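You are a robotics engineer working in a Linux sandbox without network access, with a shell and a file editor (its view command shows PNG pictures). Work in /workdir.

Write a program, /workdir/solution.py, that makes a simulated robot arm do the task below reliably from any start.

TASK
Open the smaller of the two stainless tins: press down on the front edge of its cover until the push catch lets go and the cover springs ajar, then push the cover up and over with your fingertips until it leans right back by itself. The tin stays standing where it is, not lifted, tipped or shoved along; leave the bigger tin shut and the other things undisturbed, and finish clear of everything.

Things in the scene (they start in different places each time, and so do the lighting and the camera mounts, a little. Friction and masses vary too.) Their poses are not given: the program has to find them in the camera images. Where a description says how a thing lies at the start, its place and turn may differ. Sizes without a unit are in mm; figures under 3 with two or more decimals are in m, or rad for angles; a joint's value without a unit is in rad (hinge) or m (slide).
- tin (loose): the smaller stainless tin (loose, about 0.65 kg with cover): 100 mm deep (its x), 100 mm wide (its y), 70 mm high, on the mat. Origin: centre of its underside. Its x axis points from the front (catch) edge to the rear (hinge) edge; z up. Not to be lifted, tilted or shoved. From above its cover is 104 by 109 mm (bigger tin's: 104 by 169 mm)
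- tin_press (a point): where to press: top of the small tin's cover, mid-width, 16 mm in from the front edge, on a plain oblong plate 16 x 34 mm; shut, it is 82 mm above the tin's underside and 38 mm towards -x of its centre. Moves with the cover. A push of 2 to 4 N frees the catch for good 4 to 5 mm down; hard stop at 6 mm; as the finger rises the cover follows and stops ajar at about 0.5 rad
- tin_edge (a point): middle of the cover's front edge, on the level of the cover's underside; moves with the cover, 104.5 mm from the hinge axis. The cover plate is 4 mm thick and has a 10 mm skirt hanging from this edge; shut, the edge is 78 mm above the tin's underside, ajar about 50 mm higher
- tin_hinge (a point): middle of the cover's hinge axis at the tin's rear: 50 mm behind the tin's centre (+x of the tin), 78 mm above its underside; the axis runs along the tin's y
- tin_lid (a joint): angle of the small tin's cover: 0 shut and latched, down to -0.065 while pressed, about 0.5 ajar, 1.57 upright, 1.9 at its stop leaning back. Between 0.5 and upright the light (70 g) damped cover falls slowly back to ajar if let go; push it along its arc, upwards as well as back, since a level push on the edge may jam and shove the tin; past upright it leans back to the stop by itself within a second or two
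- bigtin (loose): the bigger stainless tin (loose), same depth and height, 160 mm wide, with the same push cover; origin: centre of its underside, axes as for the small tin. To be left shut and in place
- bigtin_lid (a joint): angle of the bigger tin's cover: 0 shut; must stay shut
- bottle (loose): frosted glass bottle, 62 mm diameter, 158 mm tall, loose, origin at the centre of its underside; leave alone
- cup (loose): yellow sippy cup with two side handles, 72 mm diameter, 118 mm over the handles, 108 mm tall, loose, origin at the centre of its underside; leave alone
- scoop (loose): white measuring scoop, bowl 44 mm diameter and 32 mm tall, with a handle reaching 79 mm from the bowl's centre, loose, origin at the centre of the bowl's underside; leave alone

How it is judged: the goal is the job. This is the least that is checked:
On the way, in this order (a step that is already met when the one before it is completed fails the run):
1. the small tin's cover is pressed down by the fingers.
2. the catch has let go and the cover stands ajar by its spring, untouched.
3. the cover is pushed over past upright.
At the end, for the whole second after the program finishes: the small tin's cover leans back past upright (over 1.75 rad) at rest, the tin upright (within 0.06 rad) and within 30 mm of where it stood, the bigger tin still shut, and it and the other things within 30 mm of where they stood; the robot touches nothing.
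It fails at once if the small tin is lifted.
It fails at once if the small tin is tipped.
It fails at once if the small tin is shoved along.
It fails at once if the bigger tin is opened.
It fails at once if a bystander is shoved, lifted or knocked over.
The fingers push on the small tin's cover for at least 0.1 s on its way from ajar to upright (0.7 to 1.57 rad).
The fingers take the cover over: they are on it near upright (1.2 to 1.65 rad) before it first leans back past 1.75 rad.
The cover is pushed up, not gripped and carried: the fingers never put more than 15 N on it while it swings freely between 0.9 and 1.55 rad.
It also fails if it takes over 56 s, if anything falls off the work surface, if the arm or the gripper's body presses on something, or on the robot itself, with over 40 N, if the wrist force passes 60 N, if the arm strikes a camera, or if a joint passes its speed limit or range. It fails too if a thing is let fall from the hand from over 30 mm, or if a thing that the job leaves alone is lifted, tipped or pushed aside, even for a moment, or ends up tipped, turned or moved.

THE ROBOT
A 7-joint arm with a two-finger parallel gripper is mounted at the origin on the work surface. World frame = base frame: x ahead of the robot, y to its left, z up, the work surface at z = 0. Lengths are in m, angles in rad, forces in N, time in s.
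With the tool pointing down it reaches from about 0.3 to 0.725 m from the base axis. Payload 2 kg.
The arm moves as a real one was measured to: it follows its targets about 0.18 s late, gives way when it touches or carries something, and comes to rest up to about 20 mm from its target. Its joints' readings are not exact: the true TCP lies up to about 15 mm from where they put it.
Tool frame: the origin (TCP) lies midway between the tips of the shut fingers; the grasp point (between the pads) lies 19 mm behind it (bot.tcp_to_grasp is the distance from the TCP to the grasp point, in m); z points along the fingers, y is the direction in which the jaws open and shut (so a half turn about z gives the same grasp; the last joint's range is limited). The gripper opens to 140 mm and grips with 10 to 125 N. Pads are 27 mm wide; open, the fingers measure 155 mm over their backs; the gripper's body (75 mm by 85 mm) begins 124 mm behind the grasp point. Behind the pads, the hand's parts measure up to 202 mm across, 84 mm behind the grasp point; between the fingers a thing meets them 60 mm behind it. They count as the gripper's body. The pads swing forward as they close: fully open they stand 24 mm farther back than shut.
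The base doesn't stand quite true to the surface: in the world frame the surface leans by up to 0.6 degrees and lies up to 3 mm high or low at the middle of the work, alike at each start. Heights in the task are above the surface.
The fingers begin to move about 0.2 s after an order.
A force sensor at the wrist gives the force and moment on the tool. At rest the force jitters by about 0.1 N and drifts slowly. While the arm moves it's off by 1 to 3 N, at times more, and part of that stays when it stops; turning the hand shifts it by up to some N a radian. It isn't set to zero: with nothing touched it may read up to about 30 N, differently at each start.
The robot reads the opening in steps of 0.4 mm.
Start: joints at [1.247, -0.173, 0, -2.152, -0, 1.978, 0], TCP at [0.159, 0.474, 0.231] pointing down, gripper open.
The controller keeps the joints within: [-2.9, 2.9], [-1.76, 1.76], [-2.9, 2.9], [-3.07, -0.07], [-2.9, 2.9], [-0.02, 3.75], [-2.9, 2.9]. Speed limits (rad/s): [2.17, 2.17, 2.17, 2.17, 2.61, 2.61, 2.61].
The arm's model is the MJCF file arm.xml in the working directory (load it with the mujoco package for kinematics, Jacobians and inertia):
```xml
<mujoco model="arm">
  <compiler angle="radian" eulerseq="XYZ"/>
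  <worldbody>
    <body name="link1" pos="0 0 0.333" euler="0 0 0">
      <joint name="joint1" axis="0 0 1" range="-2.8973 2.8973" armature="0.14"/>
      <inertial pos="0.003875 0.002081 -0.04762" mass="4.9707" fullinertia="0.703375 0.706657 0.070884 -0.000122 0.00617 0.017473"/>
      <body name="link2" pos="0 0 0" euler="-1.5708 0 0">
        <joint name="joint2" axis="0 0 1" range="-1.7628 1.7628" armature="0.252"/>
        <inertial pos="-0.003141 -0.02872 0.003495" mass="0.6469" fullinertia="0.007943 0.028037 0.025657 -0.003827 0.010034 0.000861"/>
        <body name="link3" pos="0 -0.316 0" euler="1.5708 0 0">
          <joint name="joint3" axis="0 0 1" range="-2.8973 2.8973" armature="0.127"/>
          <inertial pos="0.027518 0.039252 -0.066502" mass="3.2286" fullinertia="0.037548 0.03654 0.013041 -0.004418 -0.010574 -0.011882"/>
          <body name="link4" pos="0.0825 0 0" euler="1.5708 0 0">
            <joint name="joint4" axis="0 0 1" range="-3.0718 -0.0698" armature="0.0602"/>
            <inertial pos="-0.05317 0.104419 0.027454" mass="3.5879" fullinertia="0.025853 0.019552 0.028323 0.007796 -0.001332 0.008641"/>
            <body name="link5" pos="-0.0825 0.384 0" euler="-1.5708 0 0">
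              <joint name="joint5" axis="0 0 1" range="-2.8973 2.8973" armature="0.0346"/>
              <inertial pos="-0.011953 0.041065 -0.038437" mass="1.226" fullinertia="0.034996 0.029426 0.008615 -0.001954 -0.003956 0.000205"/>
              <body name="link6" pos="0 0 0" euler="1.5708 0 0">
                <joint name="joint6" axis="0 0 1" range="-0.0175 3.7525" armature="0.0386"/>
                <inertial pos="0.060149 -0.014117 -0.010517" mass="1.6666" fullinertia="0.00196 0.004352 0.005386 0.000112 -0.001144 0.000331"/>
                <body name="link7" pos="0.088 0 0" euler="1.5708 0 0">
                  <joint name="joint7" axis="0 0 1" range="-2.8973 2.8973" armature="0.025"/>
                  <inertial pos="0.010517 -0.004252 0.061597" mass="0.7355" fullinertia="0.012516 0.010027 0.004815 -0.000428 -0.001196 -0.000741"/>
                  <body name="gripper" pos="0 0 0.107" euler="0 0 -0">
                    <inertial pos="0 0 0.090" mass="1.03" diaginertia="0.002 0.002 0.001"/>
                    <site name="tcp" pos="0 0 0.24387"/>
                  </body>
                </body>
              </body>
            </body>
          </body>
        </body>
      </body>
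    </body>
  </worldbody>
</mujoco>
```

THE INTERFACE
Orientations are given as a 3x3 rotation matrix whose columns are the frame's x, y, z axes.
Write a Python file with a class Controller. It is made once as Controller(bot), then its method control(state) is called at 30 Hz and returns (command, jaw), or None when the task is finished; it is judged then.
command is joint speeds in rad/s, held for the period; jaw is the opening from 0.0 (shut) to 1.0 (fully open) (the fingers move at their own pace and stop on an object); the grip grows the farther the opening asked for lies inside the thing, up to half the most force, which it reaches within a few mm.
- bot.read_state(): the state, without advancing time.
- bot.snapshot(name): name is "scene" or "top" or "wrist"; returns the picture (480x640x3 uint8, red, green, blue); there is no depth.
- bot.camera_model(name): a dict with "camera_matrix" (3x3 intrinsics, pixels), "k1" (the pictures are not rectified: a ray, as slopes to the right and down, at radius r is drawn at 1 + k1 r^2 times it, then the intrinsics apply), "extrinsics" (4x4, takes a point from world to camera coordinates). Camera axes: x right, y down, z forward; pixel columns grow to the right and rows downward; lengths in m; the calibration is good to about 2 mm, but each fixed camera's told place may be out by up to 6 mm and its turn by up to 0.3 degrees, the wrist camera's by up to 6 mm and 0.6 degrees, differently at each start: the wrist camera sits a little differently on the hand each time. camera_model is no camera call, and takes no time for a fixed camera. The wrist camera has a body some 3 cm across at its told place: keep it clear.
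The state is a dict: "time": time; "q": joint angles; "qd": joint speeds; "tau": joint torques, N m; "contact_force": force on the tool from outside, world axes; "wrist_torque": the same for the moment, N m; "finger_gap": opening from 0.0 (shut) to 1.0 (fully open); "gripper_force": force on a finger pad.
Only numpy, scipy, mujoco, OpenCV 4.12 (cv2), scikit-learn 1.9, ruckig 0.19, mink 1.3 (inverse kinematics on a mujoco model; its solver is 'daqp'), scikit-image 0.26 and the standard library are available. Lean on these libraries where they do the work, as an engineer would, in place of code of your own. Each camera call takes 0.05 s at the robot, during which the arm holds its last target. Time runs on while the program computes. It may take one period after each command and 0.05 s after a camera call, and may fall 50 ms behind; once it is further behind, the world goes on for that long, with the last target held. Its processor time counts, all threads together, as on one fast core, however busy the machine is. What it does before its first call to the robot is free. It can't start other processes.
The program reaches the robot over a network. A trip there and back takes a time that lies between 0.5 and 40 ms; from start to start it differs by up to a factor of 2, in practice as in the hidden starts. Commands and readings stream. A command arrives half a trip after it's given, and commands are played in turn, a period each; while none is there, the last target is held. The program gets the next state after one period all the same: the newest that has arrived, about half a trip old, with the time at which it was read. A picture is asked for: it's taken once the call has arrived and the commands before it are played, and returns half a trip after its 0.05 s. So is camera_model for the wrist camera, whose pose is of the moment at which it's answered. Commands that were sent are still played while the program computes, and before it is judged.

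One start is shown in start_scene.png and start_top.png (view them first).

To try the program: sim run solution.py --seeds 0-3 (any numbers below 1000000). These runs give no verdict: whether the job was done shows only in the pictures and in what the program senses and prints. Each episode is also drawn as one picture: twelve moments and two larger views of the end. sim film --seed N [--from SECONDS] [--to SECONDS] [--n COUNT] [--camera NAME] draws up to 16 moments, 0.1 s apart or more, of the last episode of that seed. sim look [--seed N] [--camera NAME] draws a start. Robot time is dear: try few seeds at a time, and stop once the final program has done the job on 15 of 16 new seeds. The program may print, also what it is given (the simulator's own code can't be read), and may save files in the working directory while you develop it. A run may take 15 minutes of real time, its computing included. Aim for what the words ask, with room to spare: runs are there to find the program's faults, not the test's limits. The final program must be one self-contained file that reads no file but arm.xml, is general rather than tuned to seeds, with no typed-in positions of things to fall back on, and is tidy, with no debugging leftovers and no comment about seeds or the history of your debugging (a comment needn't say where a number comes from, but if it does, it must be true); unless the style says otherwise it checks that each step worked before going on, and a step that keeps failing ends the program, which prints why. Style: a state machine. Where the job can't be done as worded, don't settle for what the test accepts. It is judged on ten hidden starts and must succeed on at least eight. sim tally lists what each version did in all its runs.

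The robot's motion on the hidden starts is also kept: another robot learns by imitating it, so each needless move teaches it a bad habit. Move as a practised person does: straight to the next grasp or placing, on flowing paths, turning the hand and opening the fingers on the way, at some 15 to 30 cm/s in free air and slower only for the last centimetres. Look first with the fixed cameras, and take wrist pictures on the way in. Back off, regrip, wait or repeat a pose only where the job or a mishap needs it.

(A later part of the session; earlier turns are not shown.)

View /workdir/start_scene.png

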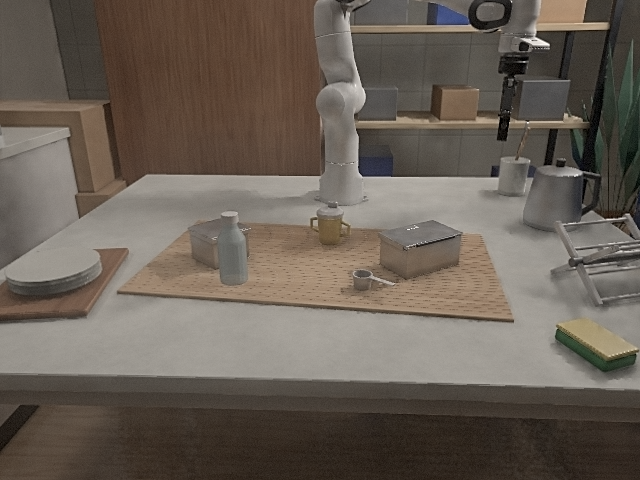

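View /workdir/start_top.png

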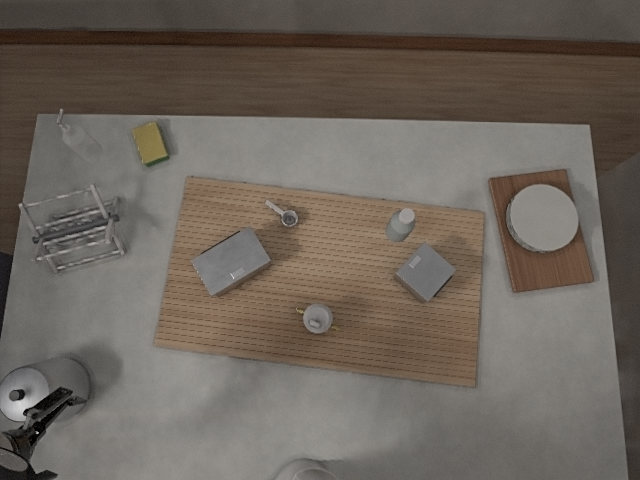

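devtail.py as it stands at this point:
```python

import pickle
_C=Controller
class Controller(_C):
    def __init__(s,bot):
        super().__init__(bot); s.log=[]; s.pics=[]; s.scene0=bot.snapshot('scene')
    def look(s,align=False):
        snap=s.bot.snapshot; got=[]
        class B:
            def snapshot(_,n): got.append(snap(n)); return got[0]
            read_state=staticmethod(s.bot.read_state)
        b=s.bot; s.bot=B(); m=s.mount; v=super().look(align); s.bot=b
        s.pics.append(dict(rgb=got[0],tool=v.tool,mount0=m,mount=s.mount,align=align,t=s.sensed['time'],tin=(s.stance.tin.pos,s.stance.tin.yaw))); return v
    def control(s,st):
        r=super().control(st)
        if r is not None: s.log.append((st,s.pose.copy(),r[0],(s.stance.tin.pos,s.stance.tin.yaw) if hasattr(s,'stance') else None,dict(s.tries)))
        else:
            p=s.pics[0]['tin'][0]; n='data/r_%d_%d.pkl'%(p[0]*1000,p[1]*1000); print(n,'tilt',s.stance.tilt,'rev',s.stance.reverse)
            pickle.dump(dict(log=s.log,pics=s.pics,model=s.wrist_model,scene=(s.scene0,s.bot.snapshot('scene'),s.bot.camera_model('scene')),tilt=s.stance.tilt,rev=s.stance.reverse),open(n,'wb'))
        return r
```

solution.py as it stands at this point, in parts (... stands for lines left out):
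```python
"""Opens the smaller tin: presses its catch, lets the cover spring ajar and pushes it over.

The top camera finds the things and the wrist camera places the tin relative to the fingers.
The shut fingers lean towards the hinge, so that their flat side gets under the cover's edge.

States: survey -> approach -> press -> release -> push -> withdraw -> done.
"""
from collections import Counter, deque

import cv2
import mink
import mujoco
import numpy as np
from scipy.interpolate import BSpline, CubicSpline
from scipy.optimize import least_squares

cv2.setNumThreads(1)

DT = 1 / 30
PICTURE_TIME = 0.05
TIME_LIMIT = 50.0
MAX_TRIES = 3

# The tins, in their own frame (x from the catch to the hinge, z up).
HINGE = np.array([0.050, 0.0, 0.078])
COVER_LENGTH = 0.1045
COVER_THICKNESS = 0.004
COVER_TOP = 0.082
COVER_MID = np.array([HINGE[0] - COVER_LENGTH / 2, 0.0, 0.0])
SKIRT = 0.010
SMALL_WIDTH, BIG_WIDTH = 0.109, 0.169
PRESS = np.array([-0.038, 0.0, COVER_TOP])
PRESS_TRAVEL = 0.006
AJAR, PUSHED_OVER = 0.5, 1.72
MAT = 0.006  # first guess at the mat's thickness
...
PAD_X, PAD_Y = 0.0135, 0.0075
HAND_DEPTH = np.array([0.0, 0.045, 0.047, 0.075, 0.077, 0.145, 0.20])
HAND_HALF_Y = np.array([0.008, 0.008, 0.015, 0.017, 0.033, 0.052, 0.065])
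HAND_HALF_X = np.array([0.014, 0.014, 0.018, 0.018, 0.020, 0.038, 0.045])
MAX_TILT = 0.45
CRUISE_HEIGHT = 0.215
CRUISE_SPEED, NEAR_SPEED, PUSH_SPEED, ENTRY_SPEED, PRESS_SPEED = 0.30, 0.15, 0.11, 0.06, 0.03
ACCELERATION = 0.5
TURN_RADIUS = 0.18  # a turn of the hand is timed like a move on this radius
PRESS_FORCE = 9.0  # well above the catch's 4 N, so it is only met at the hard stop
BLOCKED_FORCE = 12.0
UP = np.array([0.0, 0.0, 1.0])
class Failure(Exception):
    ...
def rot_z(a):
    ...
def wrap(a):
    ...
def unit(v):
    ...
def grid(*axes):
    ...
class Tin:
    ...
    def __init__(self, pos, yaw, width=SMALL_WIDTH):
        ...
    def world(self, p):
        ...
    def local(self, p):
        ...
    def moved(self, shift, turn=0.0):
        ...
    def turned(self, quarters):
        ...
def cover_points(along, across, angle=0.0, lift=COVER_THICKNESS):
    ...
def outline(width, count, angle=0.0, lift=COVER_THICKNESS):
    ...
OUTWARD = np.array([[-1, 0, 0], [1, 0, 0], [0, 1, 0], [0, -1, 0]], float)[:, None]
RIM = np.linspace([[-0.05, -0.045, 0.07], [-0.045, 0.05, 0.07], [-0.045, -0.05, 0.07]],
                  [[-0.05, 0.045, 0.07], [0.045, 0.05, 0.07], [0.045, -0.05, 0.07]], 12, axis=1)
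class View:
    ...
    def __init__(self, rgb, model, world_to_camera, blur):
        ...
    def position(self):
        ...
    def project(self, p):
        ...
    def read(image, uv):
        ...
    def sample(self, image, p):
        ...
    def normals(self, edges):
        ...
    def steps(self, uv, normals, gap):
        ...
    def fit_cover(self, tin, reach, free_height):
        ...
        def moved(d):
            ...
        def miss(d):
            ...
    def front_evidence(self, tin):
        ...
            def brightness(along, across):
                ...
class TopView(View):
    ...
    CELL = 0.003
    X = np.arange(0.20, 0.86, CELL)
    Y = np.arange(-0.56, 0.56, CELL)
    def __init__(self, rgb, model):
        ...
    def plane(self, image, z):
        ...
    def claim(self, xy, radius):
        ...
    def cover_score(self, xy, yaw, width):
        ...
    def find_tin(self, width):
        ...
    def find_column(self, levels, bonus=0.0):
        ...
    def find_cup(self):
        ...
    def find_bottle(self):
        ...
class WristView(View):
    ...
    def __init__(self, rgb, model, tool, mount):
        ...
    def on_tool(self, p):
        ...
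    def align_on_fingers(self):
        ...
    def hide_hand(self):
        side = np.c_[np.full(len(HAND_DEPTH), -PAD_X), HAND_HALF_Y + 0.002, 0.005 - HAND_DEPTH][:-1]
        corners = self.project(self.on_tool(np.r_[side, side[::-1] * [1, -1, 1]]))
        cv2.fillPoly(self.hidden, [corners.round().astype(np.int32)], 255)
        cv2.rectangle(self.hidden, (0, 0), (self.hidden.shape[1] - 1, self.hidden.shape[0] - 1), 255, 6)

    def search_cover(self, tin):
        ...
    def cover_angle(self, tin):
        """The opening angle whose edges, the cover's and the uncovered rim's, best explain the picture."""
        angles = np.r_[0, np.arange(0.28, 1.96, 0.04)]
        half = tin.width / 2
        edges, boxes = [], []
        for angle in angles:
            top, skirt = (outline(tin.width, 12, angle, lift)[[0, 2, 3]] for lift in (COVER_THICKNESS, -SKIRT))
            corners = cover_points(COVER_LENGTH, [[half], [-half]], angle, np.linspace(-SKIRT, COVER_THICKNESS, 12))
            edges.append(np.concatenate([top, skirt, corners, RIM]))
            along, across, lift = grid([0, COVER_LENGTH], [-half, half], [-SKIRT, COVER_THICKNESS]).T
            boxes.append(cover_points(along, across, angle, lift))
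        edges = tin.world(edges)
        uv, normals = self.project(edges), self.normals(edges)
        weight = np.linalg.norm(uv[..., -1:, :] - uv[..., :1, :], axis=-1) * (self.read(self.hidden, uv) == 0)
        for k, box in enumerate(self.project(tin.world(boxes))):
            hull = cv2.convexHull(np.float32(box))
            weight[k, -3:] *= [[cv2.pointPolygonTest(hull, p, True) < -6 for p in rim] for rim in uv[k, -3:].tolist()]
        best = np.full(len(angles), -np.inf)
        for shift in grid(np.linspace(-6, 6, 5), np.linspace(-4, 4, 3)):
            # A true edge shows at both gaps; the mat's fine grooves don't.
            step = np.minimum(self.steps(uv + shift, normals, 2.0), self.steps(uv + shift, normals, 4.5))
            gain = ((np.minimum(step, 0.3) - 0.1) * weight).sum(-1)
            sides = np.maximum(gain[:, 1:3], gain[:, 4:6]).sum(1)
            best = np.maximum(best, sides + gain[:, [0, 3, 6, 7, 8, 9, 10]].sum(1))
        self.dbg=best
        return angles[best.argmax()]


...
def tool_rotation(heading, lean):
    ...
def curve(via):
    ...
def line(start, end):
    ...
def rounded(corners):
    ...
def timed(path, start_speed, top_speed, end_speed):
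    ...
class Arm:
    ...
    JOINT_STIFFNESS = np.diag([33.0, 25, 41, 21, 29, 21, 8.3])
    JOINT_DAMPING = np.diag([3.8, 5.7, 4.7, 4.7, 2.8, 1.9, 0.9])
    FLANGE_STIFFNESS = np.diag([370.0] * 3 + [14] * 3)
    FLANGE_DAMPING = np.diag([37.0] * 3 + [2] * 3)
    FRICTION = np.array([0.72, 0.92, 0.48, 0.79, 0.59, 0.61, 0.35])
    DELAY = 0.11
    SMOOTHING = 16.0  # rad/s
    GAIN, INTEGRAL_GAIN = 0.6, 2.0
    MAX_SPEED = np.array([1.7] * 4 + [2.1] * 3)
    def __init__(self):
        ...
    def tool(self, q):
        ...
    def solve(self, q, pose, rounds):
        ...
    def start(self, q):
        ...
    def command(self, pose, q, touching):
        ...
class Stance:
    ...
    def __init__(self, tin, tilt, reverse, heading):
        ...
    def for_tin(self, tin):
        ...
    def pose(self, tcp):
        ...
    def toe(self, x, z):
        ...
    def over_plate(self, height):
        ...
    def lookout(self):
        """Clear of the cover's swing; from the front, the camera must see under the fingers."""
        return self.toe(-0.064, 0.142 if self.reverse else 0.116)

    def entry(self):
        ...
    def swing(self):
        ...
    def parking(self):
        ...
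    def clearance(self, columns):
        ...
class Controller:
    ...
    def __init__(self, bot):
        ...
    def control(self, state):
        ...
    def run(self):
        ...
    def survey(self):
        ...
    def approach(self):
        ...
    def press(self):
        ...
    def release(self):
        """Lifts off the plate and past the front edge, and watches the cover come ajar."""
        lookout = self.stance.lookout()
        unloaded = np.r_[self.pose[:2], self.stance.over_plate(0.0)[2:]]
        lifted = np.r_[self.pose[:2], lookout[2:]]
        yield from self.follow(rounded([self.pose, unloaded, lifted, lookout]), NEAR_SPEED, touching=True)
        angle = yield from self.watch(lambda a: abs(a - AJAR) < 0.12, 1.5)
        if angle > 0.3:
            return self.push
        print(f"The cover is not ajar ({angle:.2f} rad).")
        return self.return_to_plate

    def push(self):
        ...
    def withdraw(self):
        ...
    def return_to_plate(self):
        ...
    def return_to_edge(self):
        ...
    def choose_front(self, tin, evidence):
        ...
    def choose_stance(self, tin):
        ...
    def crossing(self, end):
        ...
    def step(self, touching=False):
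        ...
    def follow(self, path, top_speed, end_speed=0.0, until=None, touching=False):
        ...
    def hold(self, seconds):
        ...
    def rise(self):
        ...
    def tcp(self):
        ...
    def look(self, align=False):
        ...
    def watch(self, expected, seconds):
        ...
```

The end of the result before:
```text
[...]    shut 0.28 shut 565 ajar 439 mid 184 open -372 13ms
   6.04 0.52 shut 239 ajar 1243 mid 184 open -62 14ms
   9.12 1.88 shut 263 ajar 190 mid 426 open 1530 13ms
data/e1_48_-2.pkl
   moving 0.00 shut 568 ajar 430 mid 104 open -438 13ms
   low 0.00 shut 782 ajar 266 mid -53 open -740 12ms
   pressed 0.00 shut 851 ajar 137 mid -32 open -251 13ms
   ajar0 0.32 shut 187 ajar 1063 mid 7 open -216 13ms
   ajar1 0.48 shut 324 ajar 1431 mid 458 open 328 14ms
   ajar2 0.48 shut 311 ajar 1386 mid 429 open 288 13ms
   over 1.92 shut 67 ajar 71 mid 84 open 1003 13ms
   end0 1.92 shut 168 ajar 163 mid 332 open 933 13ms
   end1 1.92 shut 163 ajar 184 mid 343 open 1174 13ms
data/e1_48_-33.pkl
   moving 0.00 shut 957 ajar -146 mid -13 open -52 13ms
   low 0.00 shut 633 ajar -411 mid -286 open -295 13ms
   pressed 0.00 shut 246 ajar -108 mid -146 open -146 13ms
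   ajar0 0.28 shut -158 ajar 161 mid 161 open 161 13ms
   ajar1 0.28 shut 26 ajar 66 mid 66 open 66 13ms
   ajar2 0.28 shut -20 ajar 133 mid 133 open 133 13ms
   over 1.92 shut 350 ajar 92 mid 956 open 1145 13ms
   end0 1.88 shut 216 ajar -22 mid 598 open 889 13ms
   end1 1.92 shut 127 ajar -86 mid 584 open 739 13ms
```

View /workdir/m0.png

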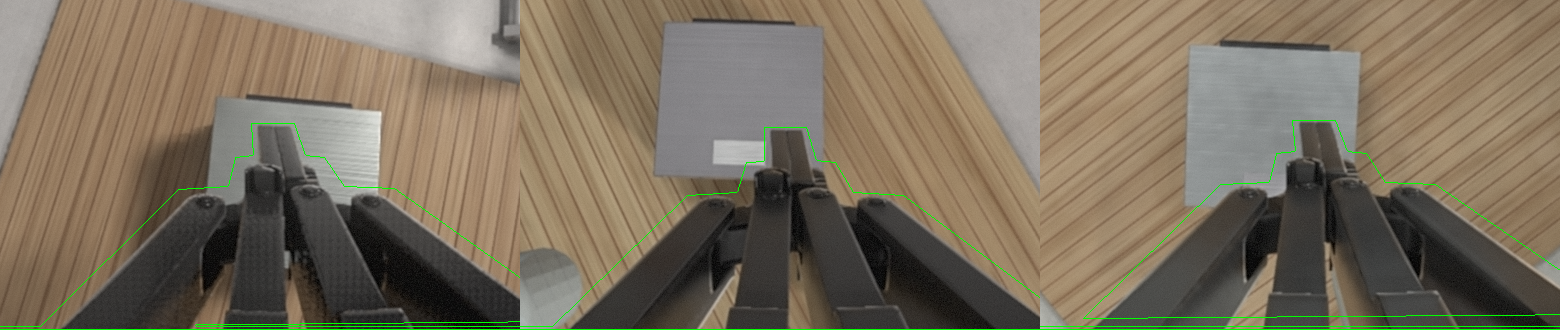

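```bash
cd /workdir; sed -i 's/0.005 - HAND_DEPTH\]\[:-1\]/0.005 - HAND_DEPTH]/' solution.py; sed -i 's/pics=s.pics,/pics=s.pics[:7]+s.pics[7:][-1:],/' devtail.py; mkdir -p old; mv data/r_457_298.pkl old/; cat solution.py devtail.py > dev.py; sim run dev.py --seeds 159,13,155,100 | grep -v drawn;  python an.py 4; OMP_NUM_THREADS=1 python t3.py
```

View /workdir/m0.png

```text
seed 159: ran (10.23 s, 0.12 s of it while the program computed)
  peaks (forces smoothed over 0.04 s; joint_speed as a share of its limit): {'wrist_N': 12.11, 'joint_speed': 0.28}
  printed:
     0.05 s  survey
     0.05 s  approach
     2.59 s  press
     3.88 s  release
     5.08 s  push
     7.66 s  withdraw
    Done: the cover leans back and the hand is clear.
    data/r_473_13.pkl tilt 0.15000000000000002 rev True
seed 13: ran (10.07 s, 0.12 s of it while the program computed)
  peaks (forces smoothed over 0.04 s; joint_speed as a share of its limit): {'wrist_N': 10.45, 'joint_speed': 0.32}
  printed:
     0.05 s  survey
     0.05 s  approach
     2.62 s  press
     4.17 s  release
     5.28 s  push
     7.49 s  withdraw
    Done: the cover leans back and the hand is clear.
    data/r_457_298.pkl tilt 0.45 rev False
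seed 155: ran (10.18 s, 0.1 s of it while the program computed)
  peaks (forces smoothed over 0.04 s; joint_speed as a share of its limit): {'wrist_N': 12.22, 'joint_speed': 0.27}
  printed:
     0.05 s  survey
     0.05 s  approach
     2.58 s  press
     3.83 s  release
     5.03 s  push
     7.61 s  withdraw
    Done: the cover leans back and the hand is clear.
    data/r_491_43.pkl tilt 0.15000000000000002 rev True
seed 100: ran (9.83 s, 0.12 s of it while the program computed)
  peaks (forces smoothed over 0.04 s; joint_speed as a share of its limit): {'wrist_N': 11.37, 'joint_speed': 0.58}
  printed:
     0.05 s  survey
     0.05 s  approach
     2.29 s  press
     3.61 s  release
     4.78 s  push
     7.27 s  withdraw
    Done: the cover leans back and the hand is clear.
    data/r_481_306.pkl tilt 0.45 rev True
4 run
data/r_473_13.pkl tilt 0.15 True
  mount [ 3.9 -4.  -0.9] fit [11.9 -7.9  3.2] -0.023 share 1.00 [1.4 0.2 0.  0. ] press corr [-2.4  0.4  5.1]
  t 5.08 angle 0.52
  t 8.43 angle 1.88
   press t 2.59 [-2.  -1.3 -1.9] [0.2 1.5 4.2]
   release t 3.88 [-4.6 -0.3 -1.3] [ 2.5  2.  15.1]
   push t 5.08 [-0.2 -0.8 -0.8] [1.6 0.9 1.7]
   withdraw t 7.66 [-1.  -0.2 -1.3] [0.6 0.5 1.2]
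data/r_457_298.pkl tilt 0.45 False
  mount [-1.   4.   0.2] fit [-8.4 -1.9  8.4] -0.032 share 1.00 [1.  1.2 0.3 0.2] press corr [ 0.1 -0.3 -2.6]
  t 5.28 angle 0.52
  t 8.26 angle 1.92
   press t 2.62 [-1.4 -1.5 -2. ] [0.9 1.1 3.6]
   release t 4.17 [-2.  -0.3 -0.5] [ 2.6  2.9 11.3]
   push t 5.28 [-0.7 -0.7 -0.9] [1.6 0.8 0.7]
   withdraw t 7.49 [-1.  -0.7 -1.2] [0.9 0.2 0.6]
data/r_491_43.pkl tilt 0.15 True
  mount [-1.9  0.   0.5] fit [ 8.3 -6.   2.9] -0.023 share 1.00 [1.4 0.3 0.1 0. ] press corr [-3.   0.3  5.8]
  t 5.03 angle 0.48
  t 8.38 angle 1.92
   press t 2.58 [-2.5 -0.3 -2. ] [0.5 1.6 3.7]
   release t 3.83 [-4.1 -0.4 -1.2] [ 2.7  0.9 14.3]
   push t 5.03 [-1.  -0.5 -1.1] [1.8 0.5 1.6]
   withdraw t 7.61 [-1.4 -0.5 -1. ] [0.3 0.5 0.6]
data/r_481_306.pkl tilt 0.45 True
  mount [-4.4  0.   1. ] fit [ 7.  15.2  3.3] -0.029 share 0.86 [1.5 0.3 0.1 0.2] press corr [-4.1 -0.8  4.7]
  t 4.78 angle 0.48
  t 8.03 angle 1.88
   press t 2.29 [-1.4 -2.5 -1.6] [1.3 0.4 4.5]
   release t 3.61 [-3.8 -4.  -1.1] [ 2.3  0.8 13.7]
   push t 4.78 [-1.8 -1.  -0.5] [1.4 0.9 1.2]
   withdraw t 7.27 [-1.3 -0.3 -1.1] [0.3 0.6 1. ]
data/r_457_298.pkl False 0.45
   front [1.03 1.17 0.28 0.15] 0.004
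   shut 0.00 shut 385 ajar 332 mid 237 open -143 12ms
   5.28 0.52 shut 281 ajar 1966 mid 465 open 206 12ms
   8.26 1.92 shut 129 ajar 130 mid 155 open 1252 12ms
data/r_473_13.pkl True 0.15
   front [1.42 0.21 0.03 0.  ] 0.004
   shut 0.00 shut 776 ajar 167 mid 246 open 239 13ms
   5.08 0.52 shut 177 ajar 360 mid 360 open 360 12ms
   8.43 1.88 shut 267 ajar 454 mid 991 open 1190 12ms
data/r_481_306.pkl True 0.45
   front [1.49 0.27 0.08 0.26] 0.004
   shut 0.00 shut 777 ajar 157 mid 296 open 237 12ms
   4.78 0.48 shut 262 ajar 753 mid 494 open 494 12ms
   8.03 1.88 shut 728 ajar 386 mid 1204 open 1465 12ms
data/r_491_43.pkl True 0.15
   front [1.39 0.26 0.06 0.  ] 0.004
   shut 0.00 shut 891 ajar 197 mid 234 open 235 12ms
   5.03 0.48 shut 226 ajar 587 mid 439 open 439 12ms
   8.38 1.92 shut 376 ajar 485 mid 1085 open 1204 12ms
data/r_565_-202.pkl False 0.45
   front [1.   0.06 0.96 0.19] 0.004
   shut 0.00 shut 1000 ajar 303 mid 111 open -247 13ms
   5.72 0.48 shut 670 ajar 1634 mid 351 open 215 13ms
   8.70 1.92 shut 117 ajar 138 mid 109 open 1178 12ms
data/r_609_-204.pkl False 0.15
   front [1.18 0.04 0.22 0.56] 0.004
   shut 0.28 shut 565 ajar 439 mid 184 open -372 13ms
   6.04 0.52 shut 239 ajar 1243 mid 184 open -62 13ms
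   9.12 1.88 shut 263 ajar 190 mid 426 open 1530 13ms
```

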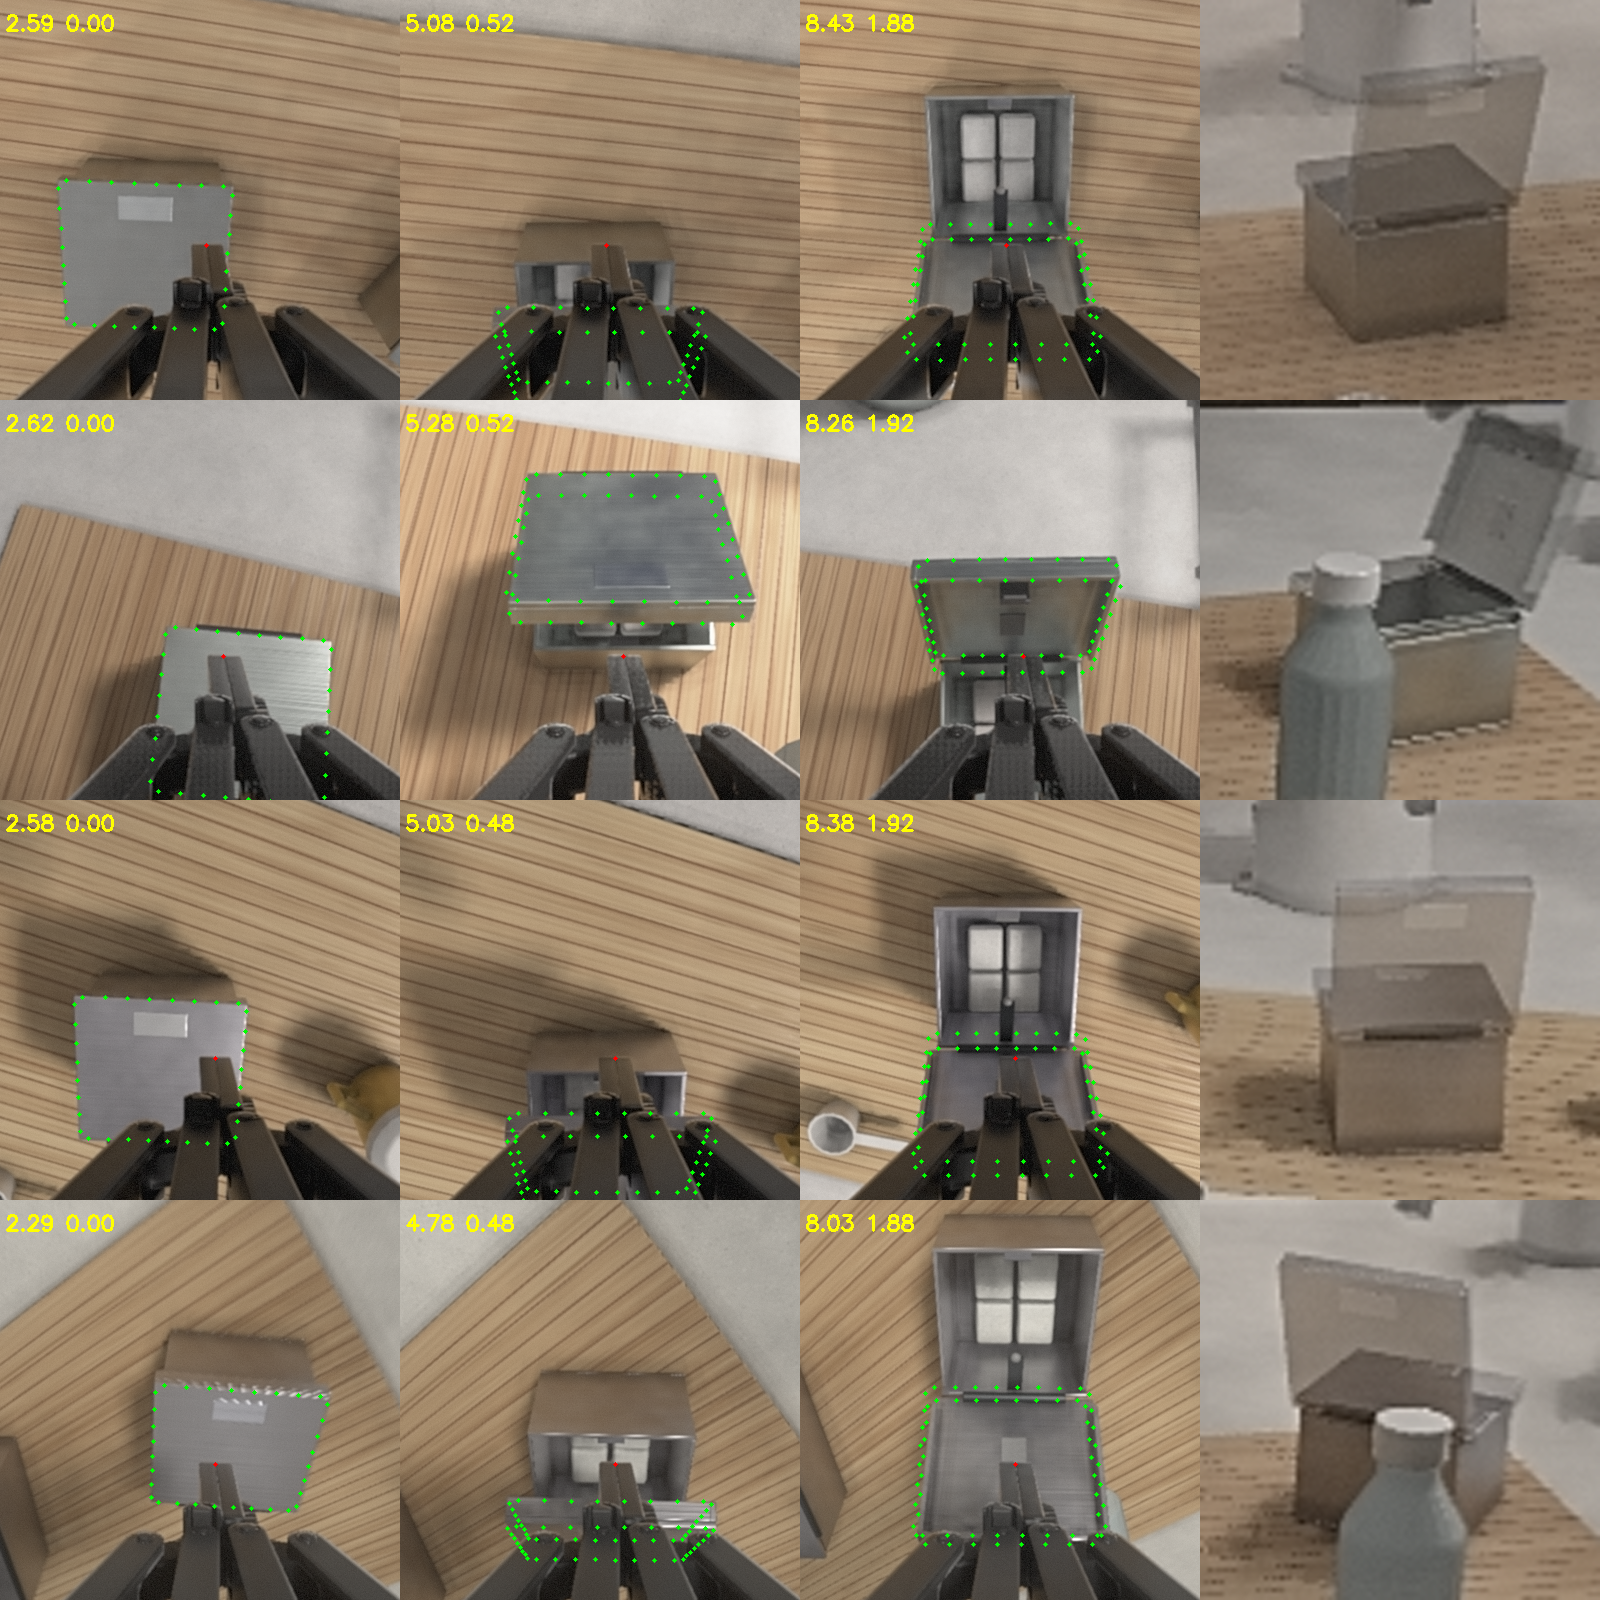

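```bash
cd /workdir; python - <<'E'
s=open('solution.py').read()
s=s.replace("        self.dbg=best\n","").replace("TIME_LIMIT = 50.0","TIME_LIMIT = 47.0")
s=s.replace("0.142 if self.reverse else 0.116","0.160 - 0.04 * self.tilt if self.reverse else 0.116")
s=s.replace("self.watch(lambda a: abs(a - AJAR) < 0.12, 1.5)","self.watch(lambda a: a > AJAR - 0.12, 1.5)")
open('solution.py','w').write(s)
E
cat > fault.py <<'E'

_D=Controller
class Controller(_D):
    def press(s):
        if s.tries['press']==1:
            yield from s.follow(rounded([s.pose,s.stance.over_plate(.025),s.stance.over_plate(.01)]),NEAR_SPEED); return s.release
        return (yield from super().press())
    def push(s):
        global PUSHED_OVER
        PUSHED_OVER=1.3 if s.tries['push']==1 else 1.72
        return (yield from super().push())
E
cat solution.py devtail.py fault.py > devf.py; sim run devf.py --seeds 72,62 | grep -v drawn; python an.py 2
```

View /workdir/m0.png

```text
seed 72: ran (21.65 s, 0.11 s of it while the program computed)
  peaks (forces smoothed over 0.04 s; joint_speed as a share of its limit): {'wrist_N': 14.24, 'joint_speed': 0.3}
  printed:
     0.05 s  survey
     0.05 s  approach
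     2.95 s  press
     3.47 s  release
    The cover is not ajar (0.00 rad).
     6.12 s  return_to_plate
     6.97 s  press
     8.68 s  release
     9.91 s  push
    12.12 s  withdraw
    The cover has not gone over (0.52 rad).
    14.94 s  return_to_edge
    16.46 s  push
    19.07 s  withdraw
    Done: the cover leans back and the hand is clear.
    data/r_514_-78.pkl tilt 0.25 rev True
seed 62: ran (22.21 s, 0.12 s of it while the program computed)
  peaks (forces smoothed over 0.04 s; joint_speed as a share of its limit): {'wrist_N': 15.37, 'joint_speed': 0.56}
  printed:
     0.05 s  survey
     0.05 s  approach
     3.89 s  press
     4.41 s  release
    The cover is not ajar (0.00 rad).
     6.99 s  return_to_plate
     8.01 s  press
     9.71 s  release
    10.84 s  push
    12.76 s  withdraw
    The cover has not gone over (0.52 rad).
    15.57 s  return_to_edge
    17.32 s  push
    19.63 s  withdraw
    Done: the cover leans back and the hand is clear.
    data/r_560_-335.pkl tilt 0.1 rev False
2 run
data/r_514_-78.pkl tilt 0.25 True
  mount [ 1.5  1.5 -0.3] fit [-1.3 -3.2 10.4] -0.025 share 1.00 [1.5 0.3 0.  0. ] press corr [ 0.8 -0.1 -1.4]
  t 4.63 angle 0.00
  t 4.83 angle 0.00
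  t 5.01 angle 0.00
  t 5.19 angle 0.00
  t 5.38 angle 0.00
  t 5.57 angle 0.00
  t 19.84 angle 1.84
   press t 2.95 [-1.1 -0.7 -1.6] [ 0.5  1.8 -0.2]
   release t 3.47 [-1.5 -0.8 -1.3] [1.9 0.7 1. ]
   push t 9.91 [-1.2 -0.9 -0.5] [1.4 0.4 1.3]
   withdraw t 12.12 [-1.1 -0.4 -1.6] [0.7 0.4 0.9]
data/r_560_-335.pkl tilt 0.10 False
  mount [-3.9 -0.5  0.9] fit [-12.    6.2  11.3] -0.023 share 1.00 [1.1 0.  0.3 0.4] press corr [ 0.  -0.   0.1]
  t 5.51 angle 0.00
  t 5.69 angle 0.00
  t 5.88 angle 0.00
  t 6.07 angle 0.00
  t 6.25 angle 0.00
  t 6.43 angle 0.00
  t 20.40 angle 1.88
   press t 3.89 [ 0.  -1.3 -2.1] [ 1.   0.1 -0.3]
   release t 4.41 [-1.  -0.7 -0.9] [1.7 0.7 1.1]
   push t 10.84 [-0.8 -1.1 -1.4] [0.9 0.4 1. ]
   withdraw t 12.76 [-0.7 -1.3 -1.8] [0.6 0.1 0.8]
```

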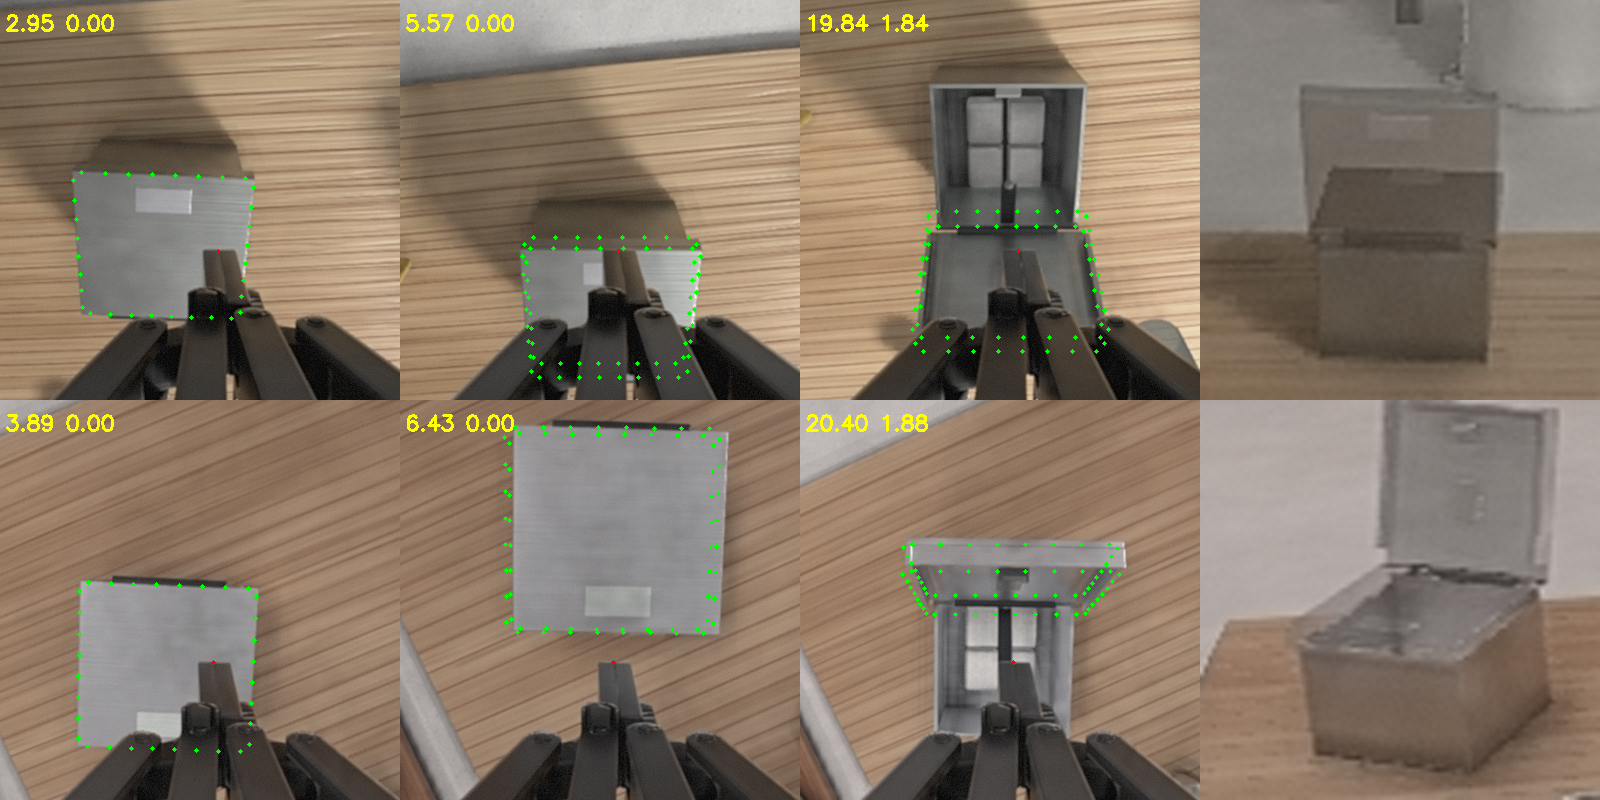

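```bash
cd /workdir; python - <<'E'
s=open('solution.py').read()
s=s.replace("grid(np.linspace(-6, 6, 5), np.linspace(-4, 4, 3))","grid(np.linspace(-10, 10, 7), np.linspace(-4, 4, 3))")
s=s.replace("""            edges.append(np.concatenate([top, skirt, corners, RIM]))
""","""            edges.append(np.concatenate([top[1:], skirt[1:], top[:1], skirt[:1], corners, RIM]))
""").replace("""            sides = np.maximum(gain[:, 1:3], gain[:, 4:6]).sum(1)
            best = np.maximum(best, sides + gain[:, [0, 3, 6, 7, 8, 9, 10]].sum(1))
""","""            # At each side only one of the top's and the skirt's edges stands against the background.
            sides = np.maximum(gain[:, 0:2], gain[:, 2:4]).sum(1)
            best = np.maximum(best, sides + gain[:, 4:].sum(1))
""")
s=s.replace("\nOUTWARD =","\n# The outward directions of outline()'s edges, and points on the front and sides of the tin's rim.\nOUTWARD =")
s=s.replace("States: survey -> approach -> press -> release -> push -> withdraw -> done.\n","States: survey -> approach -> press -> release -> push -> withdraw -> done.\nIf the cover stays shut or falls back, return_to_plate or return_to_edge leads to another try.\n")
open('solution.py','w').write(s)
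E
OMP_NUM_THREADS=1 python t3.py | grep -v -e front -e "  shut" | awk '{print $1,$2,$NF}' | tr '\n' ';'; echo; sed -n '/^class Controller/,$p' solution.py; sim run solution.py --seeds 1000-1007
```

```text
data/r_457_298.pkl False 0.45;
class Controller:
    """Each state is a generator of commands that returns the next state."""

    def __init__(self, bot):
        self.bot = bot
        self.arm = Arm()
        self.tries = Counter()
        self.recent_forces = deque(maxlen=8)
        self.job = self.run()

    def control(self, state):
        self.sensed = state
        return next(self.job, None)

    def run(self):
        q = np.array(self.sensed["q"])
        tool = self.arm.tool(q)
        self.arm.start(q)
        self.pose = np.r_[tool[:3, 3], np.arctan2(tool[1, 0], tool[0, 0]), np.arcsin(tool[2, 0])]
        self.speed = 0.0
        self.wrist_model = self.bot.camera_model("wrist")
        self.mount = np.linalg.inv(self.wrist_model["extrinsics"] @ tool)
        state = self.survey
        try:
            while state:
                name = state.__name__
                self.tries[name] += 1
                if self.tries[name] > MAX_TRIES:
                    raise Failure(f"'{name}' was tried {MAX_TRIES} times without success")
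                if self.sensed["time"] > TIME_LIMIT:
                    raise Failure("out of time")
                print(f"{self.sensed['time']:5.2f} s  {name}")
                state = yield from state()
            print("Done: the cover leans back and the hand is clear.")
        except Failure as failure:
            print(f"Gave up: {failure}.")
            yield from self.rise()

    # States

    def survey(self):
        view = TopView(self.bot.snapshot("top"), self.bot.camera_model("top"))
        big, small = view.find_tin(BIG_WIDTH), view.find_tin(SMALL_WIDTH)
        if big is None or small is None:
            print("The top camera doesn't show both tins.")
            yield from self.hold(0.2)
            return self.survey
        cup, bottle = view.find_cup(), view.find_bottle()
        self.columns = [(cup, 0.060, 0.085), (cup, 0.038, 0.115), (bottle, 0.031, 0.130), (bottle, 0.020, 0.165)]
        self.choose_front(small, view.front_evidence(small))
        return self.approach

    def approach(self):
        """Crosses above everything, curves down to the plate and looks at the tin on the way."""
        end = self.stance.over_plate(0.025)
        path = self.crossing(end)
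        speeds = np.interp(path[:, 2], [end[2] + 0.04, CRUISE_HEIGHT - 0.01], [NEAR_SPEED, CRUISE_SPEED])
        yield from self.follow(path, speeds, ENTRY_SPEED, until=lambda: self.tcp()[2] < end[2] + 0.07)
        view = self.look(align=True)
        tin = view.search_cover(self.stance.tin)
        for reach in (5, 3):
            tin, share = view.fit_cover(tin, reach, free_height=True)
        if share < 0.5:
            print(f"The wrist camera shows only {share:.0%} of the cover's outline.")
            yield from self.rise()
            return self.approach
        evidence = self.evidence + view.front_evidence(tin)
        if evidence.max() > evidence[0] + 0.3:
            print("The wrist camera shows the tin's front on another side.")
            yield from self.rise()
            self.choose_front(tin, evidence)
            return self.approach
        self.stance = self.stance.for_tin(tin)
        self.sight_line = unit(tin.world(COVER_MID + COVER_TOP * UP) - view.position)
        return self.press

    def press(self):
        """Presses the plate to its hard stop, which also tells the tin's exact height."""
        stance = self.stance
        near = stance.over_plate(0.010)
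        above = stance.over_plate(0.025)
        yield from self.follow(rounded([self.pose, above, near]), NEAR_SPEED, PRESS_SPEED)
        rest = np.median(self.recent_forces, 0)[2]
        limit = PRESS_FORCE + 3 * (self.tries["press"] - 1)
        felt = yield from self.follow(line(near, stance.over_plate(-0.045)), PRESS_SPEED, touching=True,
                                      until=lambda: self.sensed["contact_force"][2] - rest > limit)
        error = self.tcp()[2] - stance.over_plate(-PRESS_TRAVEL)[2]
        if not felt or abs(error) > 0.015:
            print("The hard stop was not felt where the cover is.")
            yield from self.rise()
            return self.approach
        # What the wrist camera judges worst is the distance along its line of sight.
        self.stance = stance.for_tin(stance.tin.moved(self.sight_line * error / self.sight_line[2]))
        self.speed = 0.0
        return self.release

    def release(self):
        """Lifts off the plate and past the front edge, and watches the cover come ajar."""
        lookout = self.stance.lookout()
        unloaded = np.r_[self.pose[:2], self.stance.over_plate(0.0)[2:]]
        lifted = np.r_[self.pose[:2], lookout[2:]]
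        yield from self.follow(rounded([self.pose, unloaded, lifted, lookout]), NEAR_SPEED, touching=True)
        angle = yield from self.watch(lambda a: a > AJAR - 0.12, 1.5)
        if angle > 0.3:
            return self.push
        print(f"The cover is not ajar ({angle:.2f} rad).")
        return self.return_to_plate

    def push(self):
        """Dips below the cover's edge and takes it up its arc to past upright."""
        swing = self.stance.swing()
        path = curve([self.pose, *self.stance.entry(), *swing])
        speeds = np.interp(np.linalg.norm(path - swing[0], axis=1), [0.01, 0.04], [ENTRY_SPEED, PUSH_SPEED])
        rest = np.median(self.recent_forces, 0)
        blocked = yield from self.follow(
            path, speeds, until=lambda: np.linalg.norm(self.sensed["contact_force"] - rest) > BLOCKED_FORCE)
        if blocked:
            print("The fingers are blocked.")
            self.speed = 0.0
            return self.return_to_edge
        yield from self.hold(0.1)
        return self.withdraw

    def withdraw(self):
        """Draws back from the cover and sees it come to rest."""
        yield from self.follow(line(self.pose, self.stance.parking()), NEAR_SPEED)
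        angle = yield from self.watch(lambda a: a > 1.8, 2.0)
        if angle > 1.7:
            yield from self.hold(0.4)
            return None
        print(f"The cover has not gone over ({angle:.2f} rad).")
        return self.return_to_edge

    def return_to_plate(self):
        """Goes back over the plate, high enough to pass a cover that has come ajar after all."""
        above = self.stance.over_plate(0.08)
        lifted = np.r_[self.pose[:2], above[2:]]
        yield from self.follow(rounded([self.pose, lifted, above, self.stance.over_plate(0.06)]), NEAR_SPEED)
        return self.press

    def return_to_edge(self):
        """Backs out to the front of the tin and waits for the cover to settle."""
        lookout = self.stance.lookout()
        outside = np.r_[lookout[:2], max(self.pose[2], lookout[2]), lookout[3:]]
        yield from self.follow(rounded([self.pose, outside, lookout]), PUSH_SPEED)
        angle = yield from self.watch(lambda a: abs(a - AJAR) < 0.12, 4.0)
        if angle > 1.7:
            return self.withdraw
        return self.push if angle > 0.3 else self.return_to_plate

    # Planning

    def choose_front(self, tin, evidence):
        self.evidence = np.roll(evidence, -evidence.argmax())
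        self.choose_stance(tin.turned(evidence.argmax()))

    def choose_stance(self, tin):
        """Takes the hand's way round that turns the wrist least, and the most tilt there is room for."""
        bearing = np.arctan2(tin.pos[1], tin.pos[0])
        reverse = abs(wrap(tin.yaw - bearing)) < 1.35
        q = np.array([bearing, 0.4, 0.0, -1.8, 0.0, 2.2, 0.0])
        chosen, rounds = None, 10
        for tilt in np.linspace(0, MAX_TILT, 10):
            stance = Stance(tin, tilt, reverse, bearing)
            pose = stance.lookout()
            q, rounds = self.arm.solve(q, pose, rounds), 3
            reached = np.linalg.norm(self.arm.tool(q)[:3, 3] - pose[:3]) < 0.002
            stretched, folded = (-0.9, -2.78) if chosen else (-0.6, -2.95)
            if not (reached and folded < q[3] < stretched):
                break
            if chosen and stance.clearance(self.columns) < min(0.025, chosen.clearance(self.columns)):
                break
            chosen = stance
        if chosen is None:
            raise Failure("the small tin is out of reach")
        self.stance = chosen

    def crossing(self, end):
        """A path at cruising height that turns the hand on the way and bends down to `end`."""
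        corner = np.r_[end[:2], CRUISE_HEIGHT, end[3:]]
        share = min(0.26 / (np.linalg.norm(corner[:2] - self.pose[:2]) + 1e-6), 0.9)
        path = rounded([self.pose, corner + share * (self.pose - corner), corner, end])
        s = np.r_[0, np.cumsum(np.linalg.norm(np.diff(path[:, :3], axis=0), axis=1))]
        t = np.minimum(s / (s[-1] - 0.05), 1)[:, None]
        path[:, 3:] = self.pose[3:] + (end[3:] - self.pose[3:]) * t * t * (3 - 2 * t)
        return path

    # Acting and sensing

    def step(self, touching=False):
        self.recent_forces.append(self.sensed["contact_force"])
        return self.arm.command(self.pose, self.sensed["q"], touching), 0.0

    def follow(self, path, top_speed, end_speed=0.0, until=None, touching=False):
        """Moves along a path; returns True if `until` ended the move."""
        for pose, speed in zip(*timed(path, self.speed, top_speed, end_speed)):
            if until and until():
                return True
            self.pose, self.speed = pose, speed
            yield self.step(touching)
        return False

    def hold(self, seconds):
        for _ in range(round(seconds / DT)):
            yield self.step()

    def rise(self):
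        self.speed = 0.0
        top = np.r_[self.pose[:2], max(self.pose[2] + 0.01, CRUISE_HEIGHT), self.pose[3:]]
        yield from self.follow(line(self.pose, top), NEAR_SPEED)
        yield from self.hold(0.2)

    def tcp(self):
        return self.arm.tool(self.sensed["q"])[:3, 3]

    def look(self, align=False):
        rgb = self.bot.snapshot("wrist")
        after = self.bot.read_state()
        tool = self.arm.tool(after["q"] - PICTURE_TIME * after["qd"])
        view = WristView(rgb, self.wrist_model, tool, self.mount)
        if align:
            self.mount = view.align_on_fingers()
        view.hide_hand()
        return view

    def watch(self, expected, seconds):
        """Looks at the cover until its angle is as expected or the time is up; returns the angle."""
        deadline = self.sensed["time"] + seconds
        while True:
            yield from self.hold(0.15)
            angle = self.look().cover_angle(self.stance.tin)
            if expected(angle) or self.sensed["time"] > deadline:
                return angle
seed 1000: ran (11.22 s, 0.12 s of it while the program computed)
  peaks (forces smoothed over 0.04 s; joint_speed as a share of its limit): {'wrist_N': 10.22, 'joint_speed': 0.33}
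  printed:
     0.00 s  survey
     0.00 s  approach
     3.44 s  press
     4.86 s  release
     6.09 s  push
     8.71 s  withdraw
    Done: the cover leans back and the hand is clear.
seed 1001: ran (10.34 s, 0.13 s of it while the program computed)
  peaks (forces smoothed over 0.04 s; joint_speed as a share of its limit): {'wrist_N': 9.12, 'joint_speed': 0.46}
  printed:
     0.00 s  survey
     0.00 s  approach
     3.15 s  press
     4.51 s  release
     5.61 s  push
     7.83 s  withdraw
    Done: the cover leans back and the hand is clear.
seed 1002: ran (9.52 s, 0.14 s of it while the program computed)
  peaks (forces smoothed over 0.04 s; joint_speed as a share of its limit): {'wrist_N': 10.55, 'joint_speed': 0.56}
  printed:
     0.00 s  survey
     0.00 s  approach
     1.89 s  press
     3.35 s  release
     4.52 s  push
     7.00 s  withdraw
    Done: the cover leans back and the hand is clear.
seed 1003: ran (9.83 s, 0.12 s of it while the program computed)
  peaks (forces smoothed over 0.04 s; joint_speed as a share of its limit): {'wrist_N': 11.73, 'joint_speed': 0.24}
  printed:
     0.00 s  survey
     0.00 s  approach
     2.58 s  press
     3.99 s  release
     5.09 s  push
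     7.31 s  withdraw
    Done: the cover leans back and the hand is clear.
seed 1004: ran (10.77 s, 0.11 s of it while the program computed)
  peaks (forces smoothed over 0.04 s; joint_speed as a share of its limit): {'wrist_N': 10.47, 'joint_speed': 0.43}
  printed:
     0.00 s  survey
     0.00 s  approach
     2.90 s  press
     4.45 s  release
     5.58 s  push
     8.07 s  withdraw
    Done: the cover leans back and the hand is clear.
seed 1005: ran (10.23 s, 0.12 s of it while the program computed)
  peaks (forces smoothed over 0.04 s; joint_speed as a share of its limit): {'wrist_N': 10.38, 'joint_speed': 0.27}
  printed:
     0.00 s  survey
     0.00 s  approach
     2.92 s  press
     4.40 s  release
     5.50 s  push
     7.72 s  withdraw
    Done: the cover leans back and the hand is clear.
seed 1006: ran (11.37 s, 0.12 s of it while the program computed)
  peaks (forces smoothed over 0.04 s; joint_speed as a share of its limit): {'wrist_N': 8.62, 'joint_speed': 0.45}
  printed:
     0.00 s  survey
     0.00 s  approach
     4.35 s  press
     5.53 s  release
     6.63 s  push
     8.85 s  withdraw
    Done: the cover leans back and the hand is clear.
seed 1007: ran (10.07 s, 0.12 s of it while the program computed)
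  peaks (forces smoothed over 0.04 s; joint_speed as a share of its limit): {'wrist_N': 10.67, 'joint_speed': 0.42}
  printed:
     0.00 s  survey
     0.00 s  approach
     2.72 s  press
     4.23 s  release
     5.33 s  push
     7.55 s  withdraw
    Done: the cover leans back and the hand is clear.
seed 1000 drawn, picture: /workdir/pics/film_25_1000.png
seed 1001 drawn, picture: /workdir/pics/film_25_1001.png
seed 1002 drawn, picture: /workdir/pics/film_25_1002.png
seed 1003 drawn, picture: /workdir/pics/film_25_1003.png
seed 1004 drawn, picture: /workdir/pics/film_25_1004.png
seed 1005 drawn, picture: /workdir/pics/film_25_1005.png
seed 1006 drawn, picture: /workdir/pics/film_25_1006.png
seed 1007 drawn, picture: /workdir/pics/film_25_1007.png
8 run
Traceback (most recent call last):
  File "/workdir/t3.py", line 21, in <module>
    c=time.process_time();print('   front',v.front_evidence(t),'%.3f'%(time.process_time()-c));ang(v,t,'shut')
                                                                                               ~~~^^^^^^^^^^^^
  File "/workdir/t3.py", line 13, in ang
    print('  ',tag,'%.2f'%a,'shut %.0f ajar %.0f mid %.0f open %.0f'%(b[A<.15].max(),b[(A>.38)&(A<.62)].max(),b[(A>.7)&(A<1.6)].max(),b[A>1.75].max()),'%.0fms'%(c*1e3))
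                                                                      ~^^^^^^^
IndexError: boolean index did not match indexed array along axis 0; size of axis is 49 but size of corresponding boolean axis is 43
```

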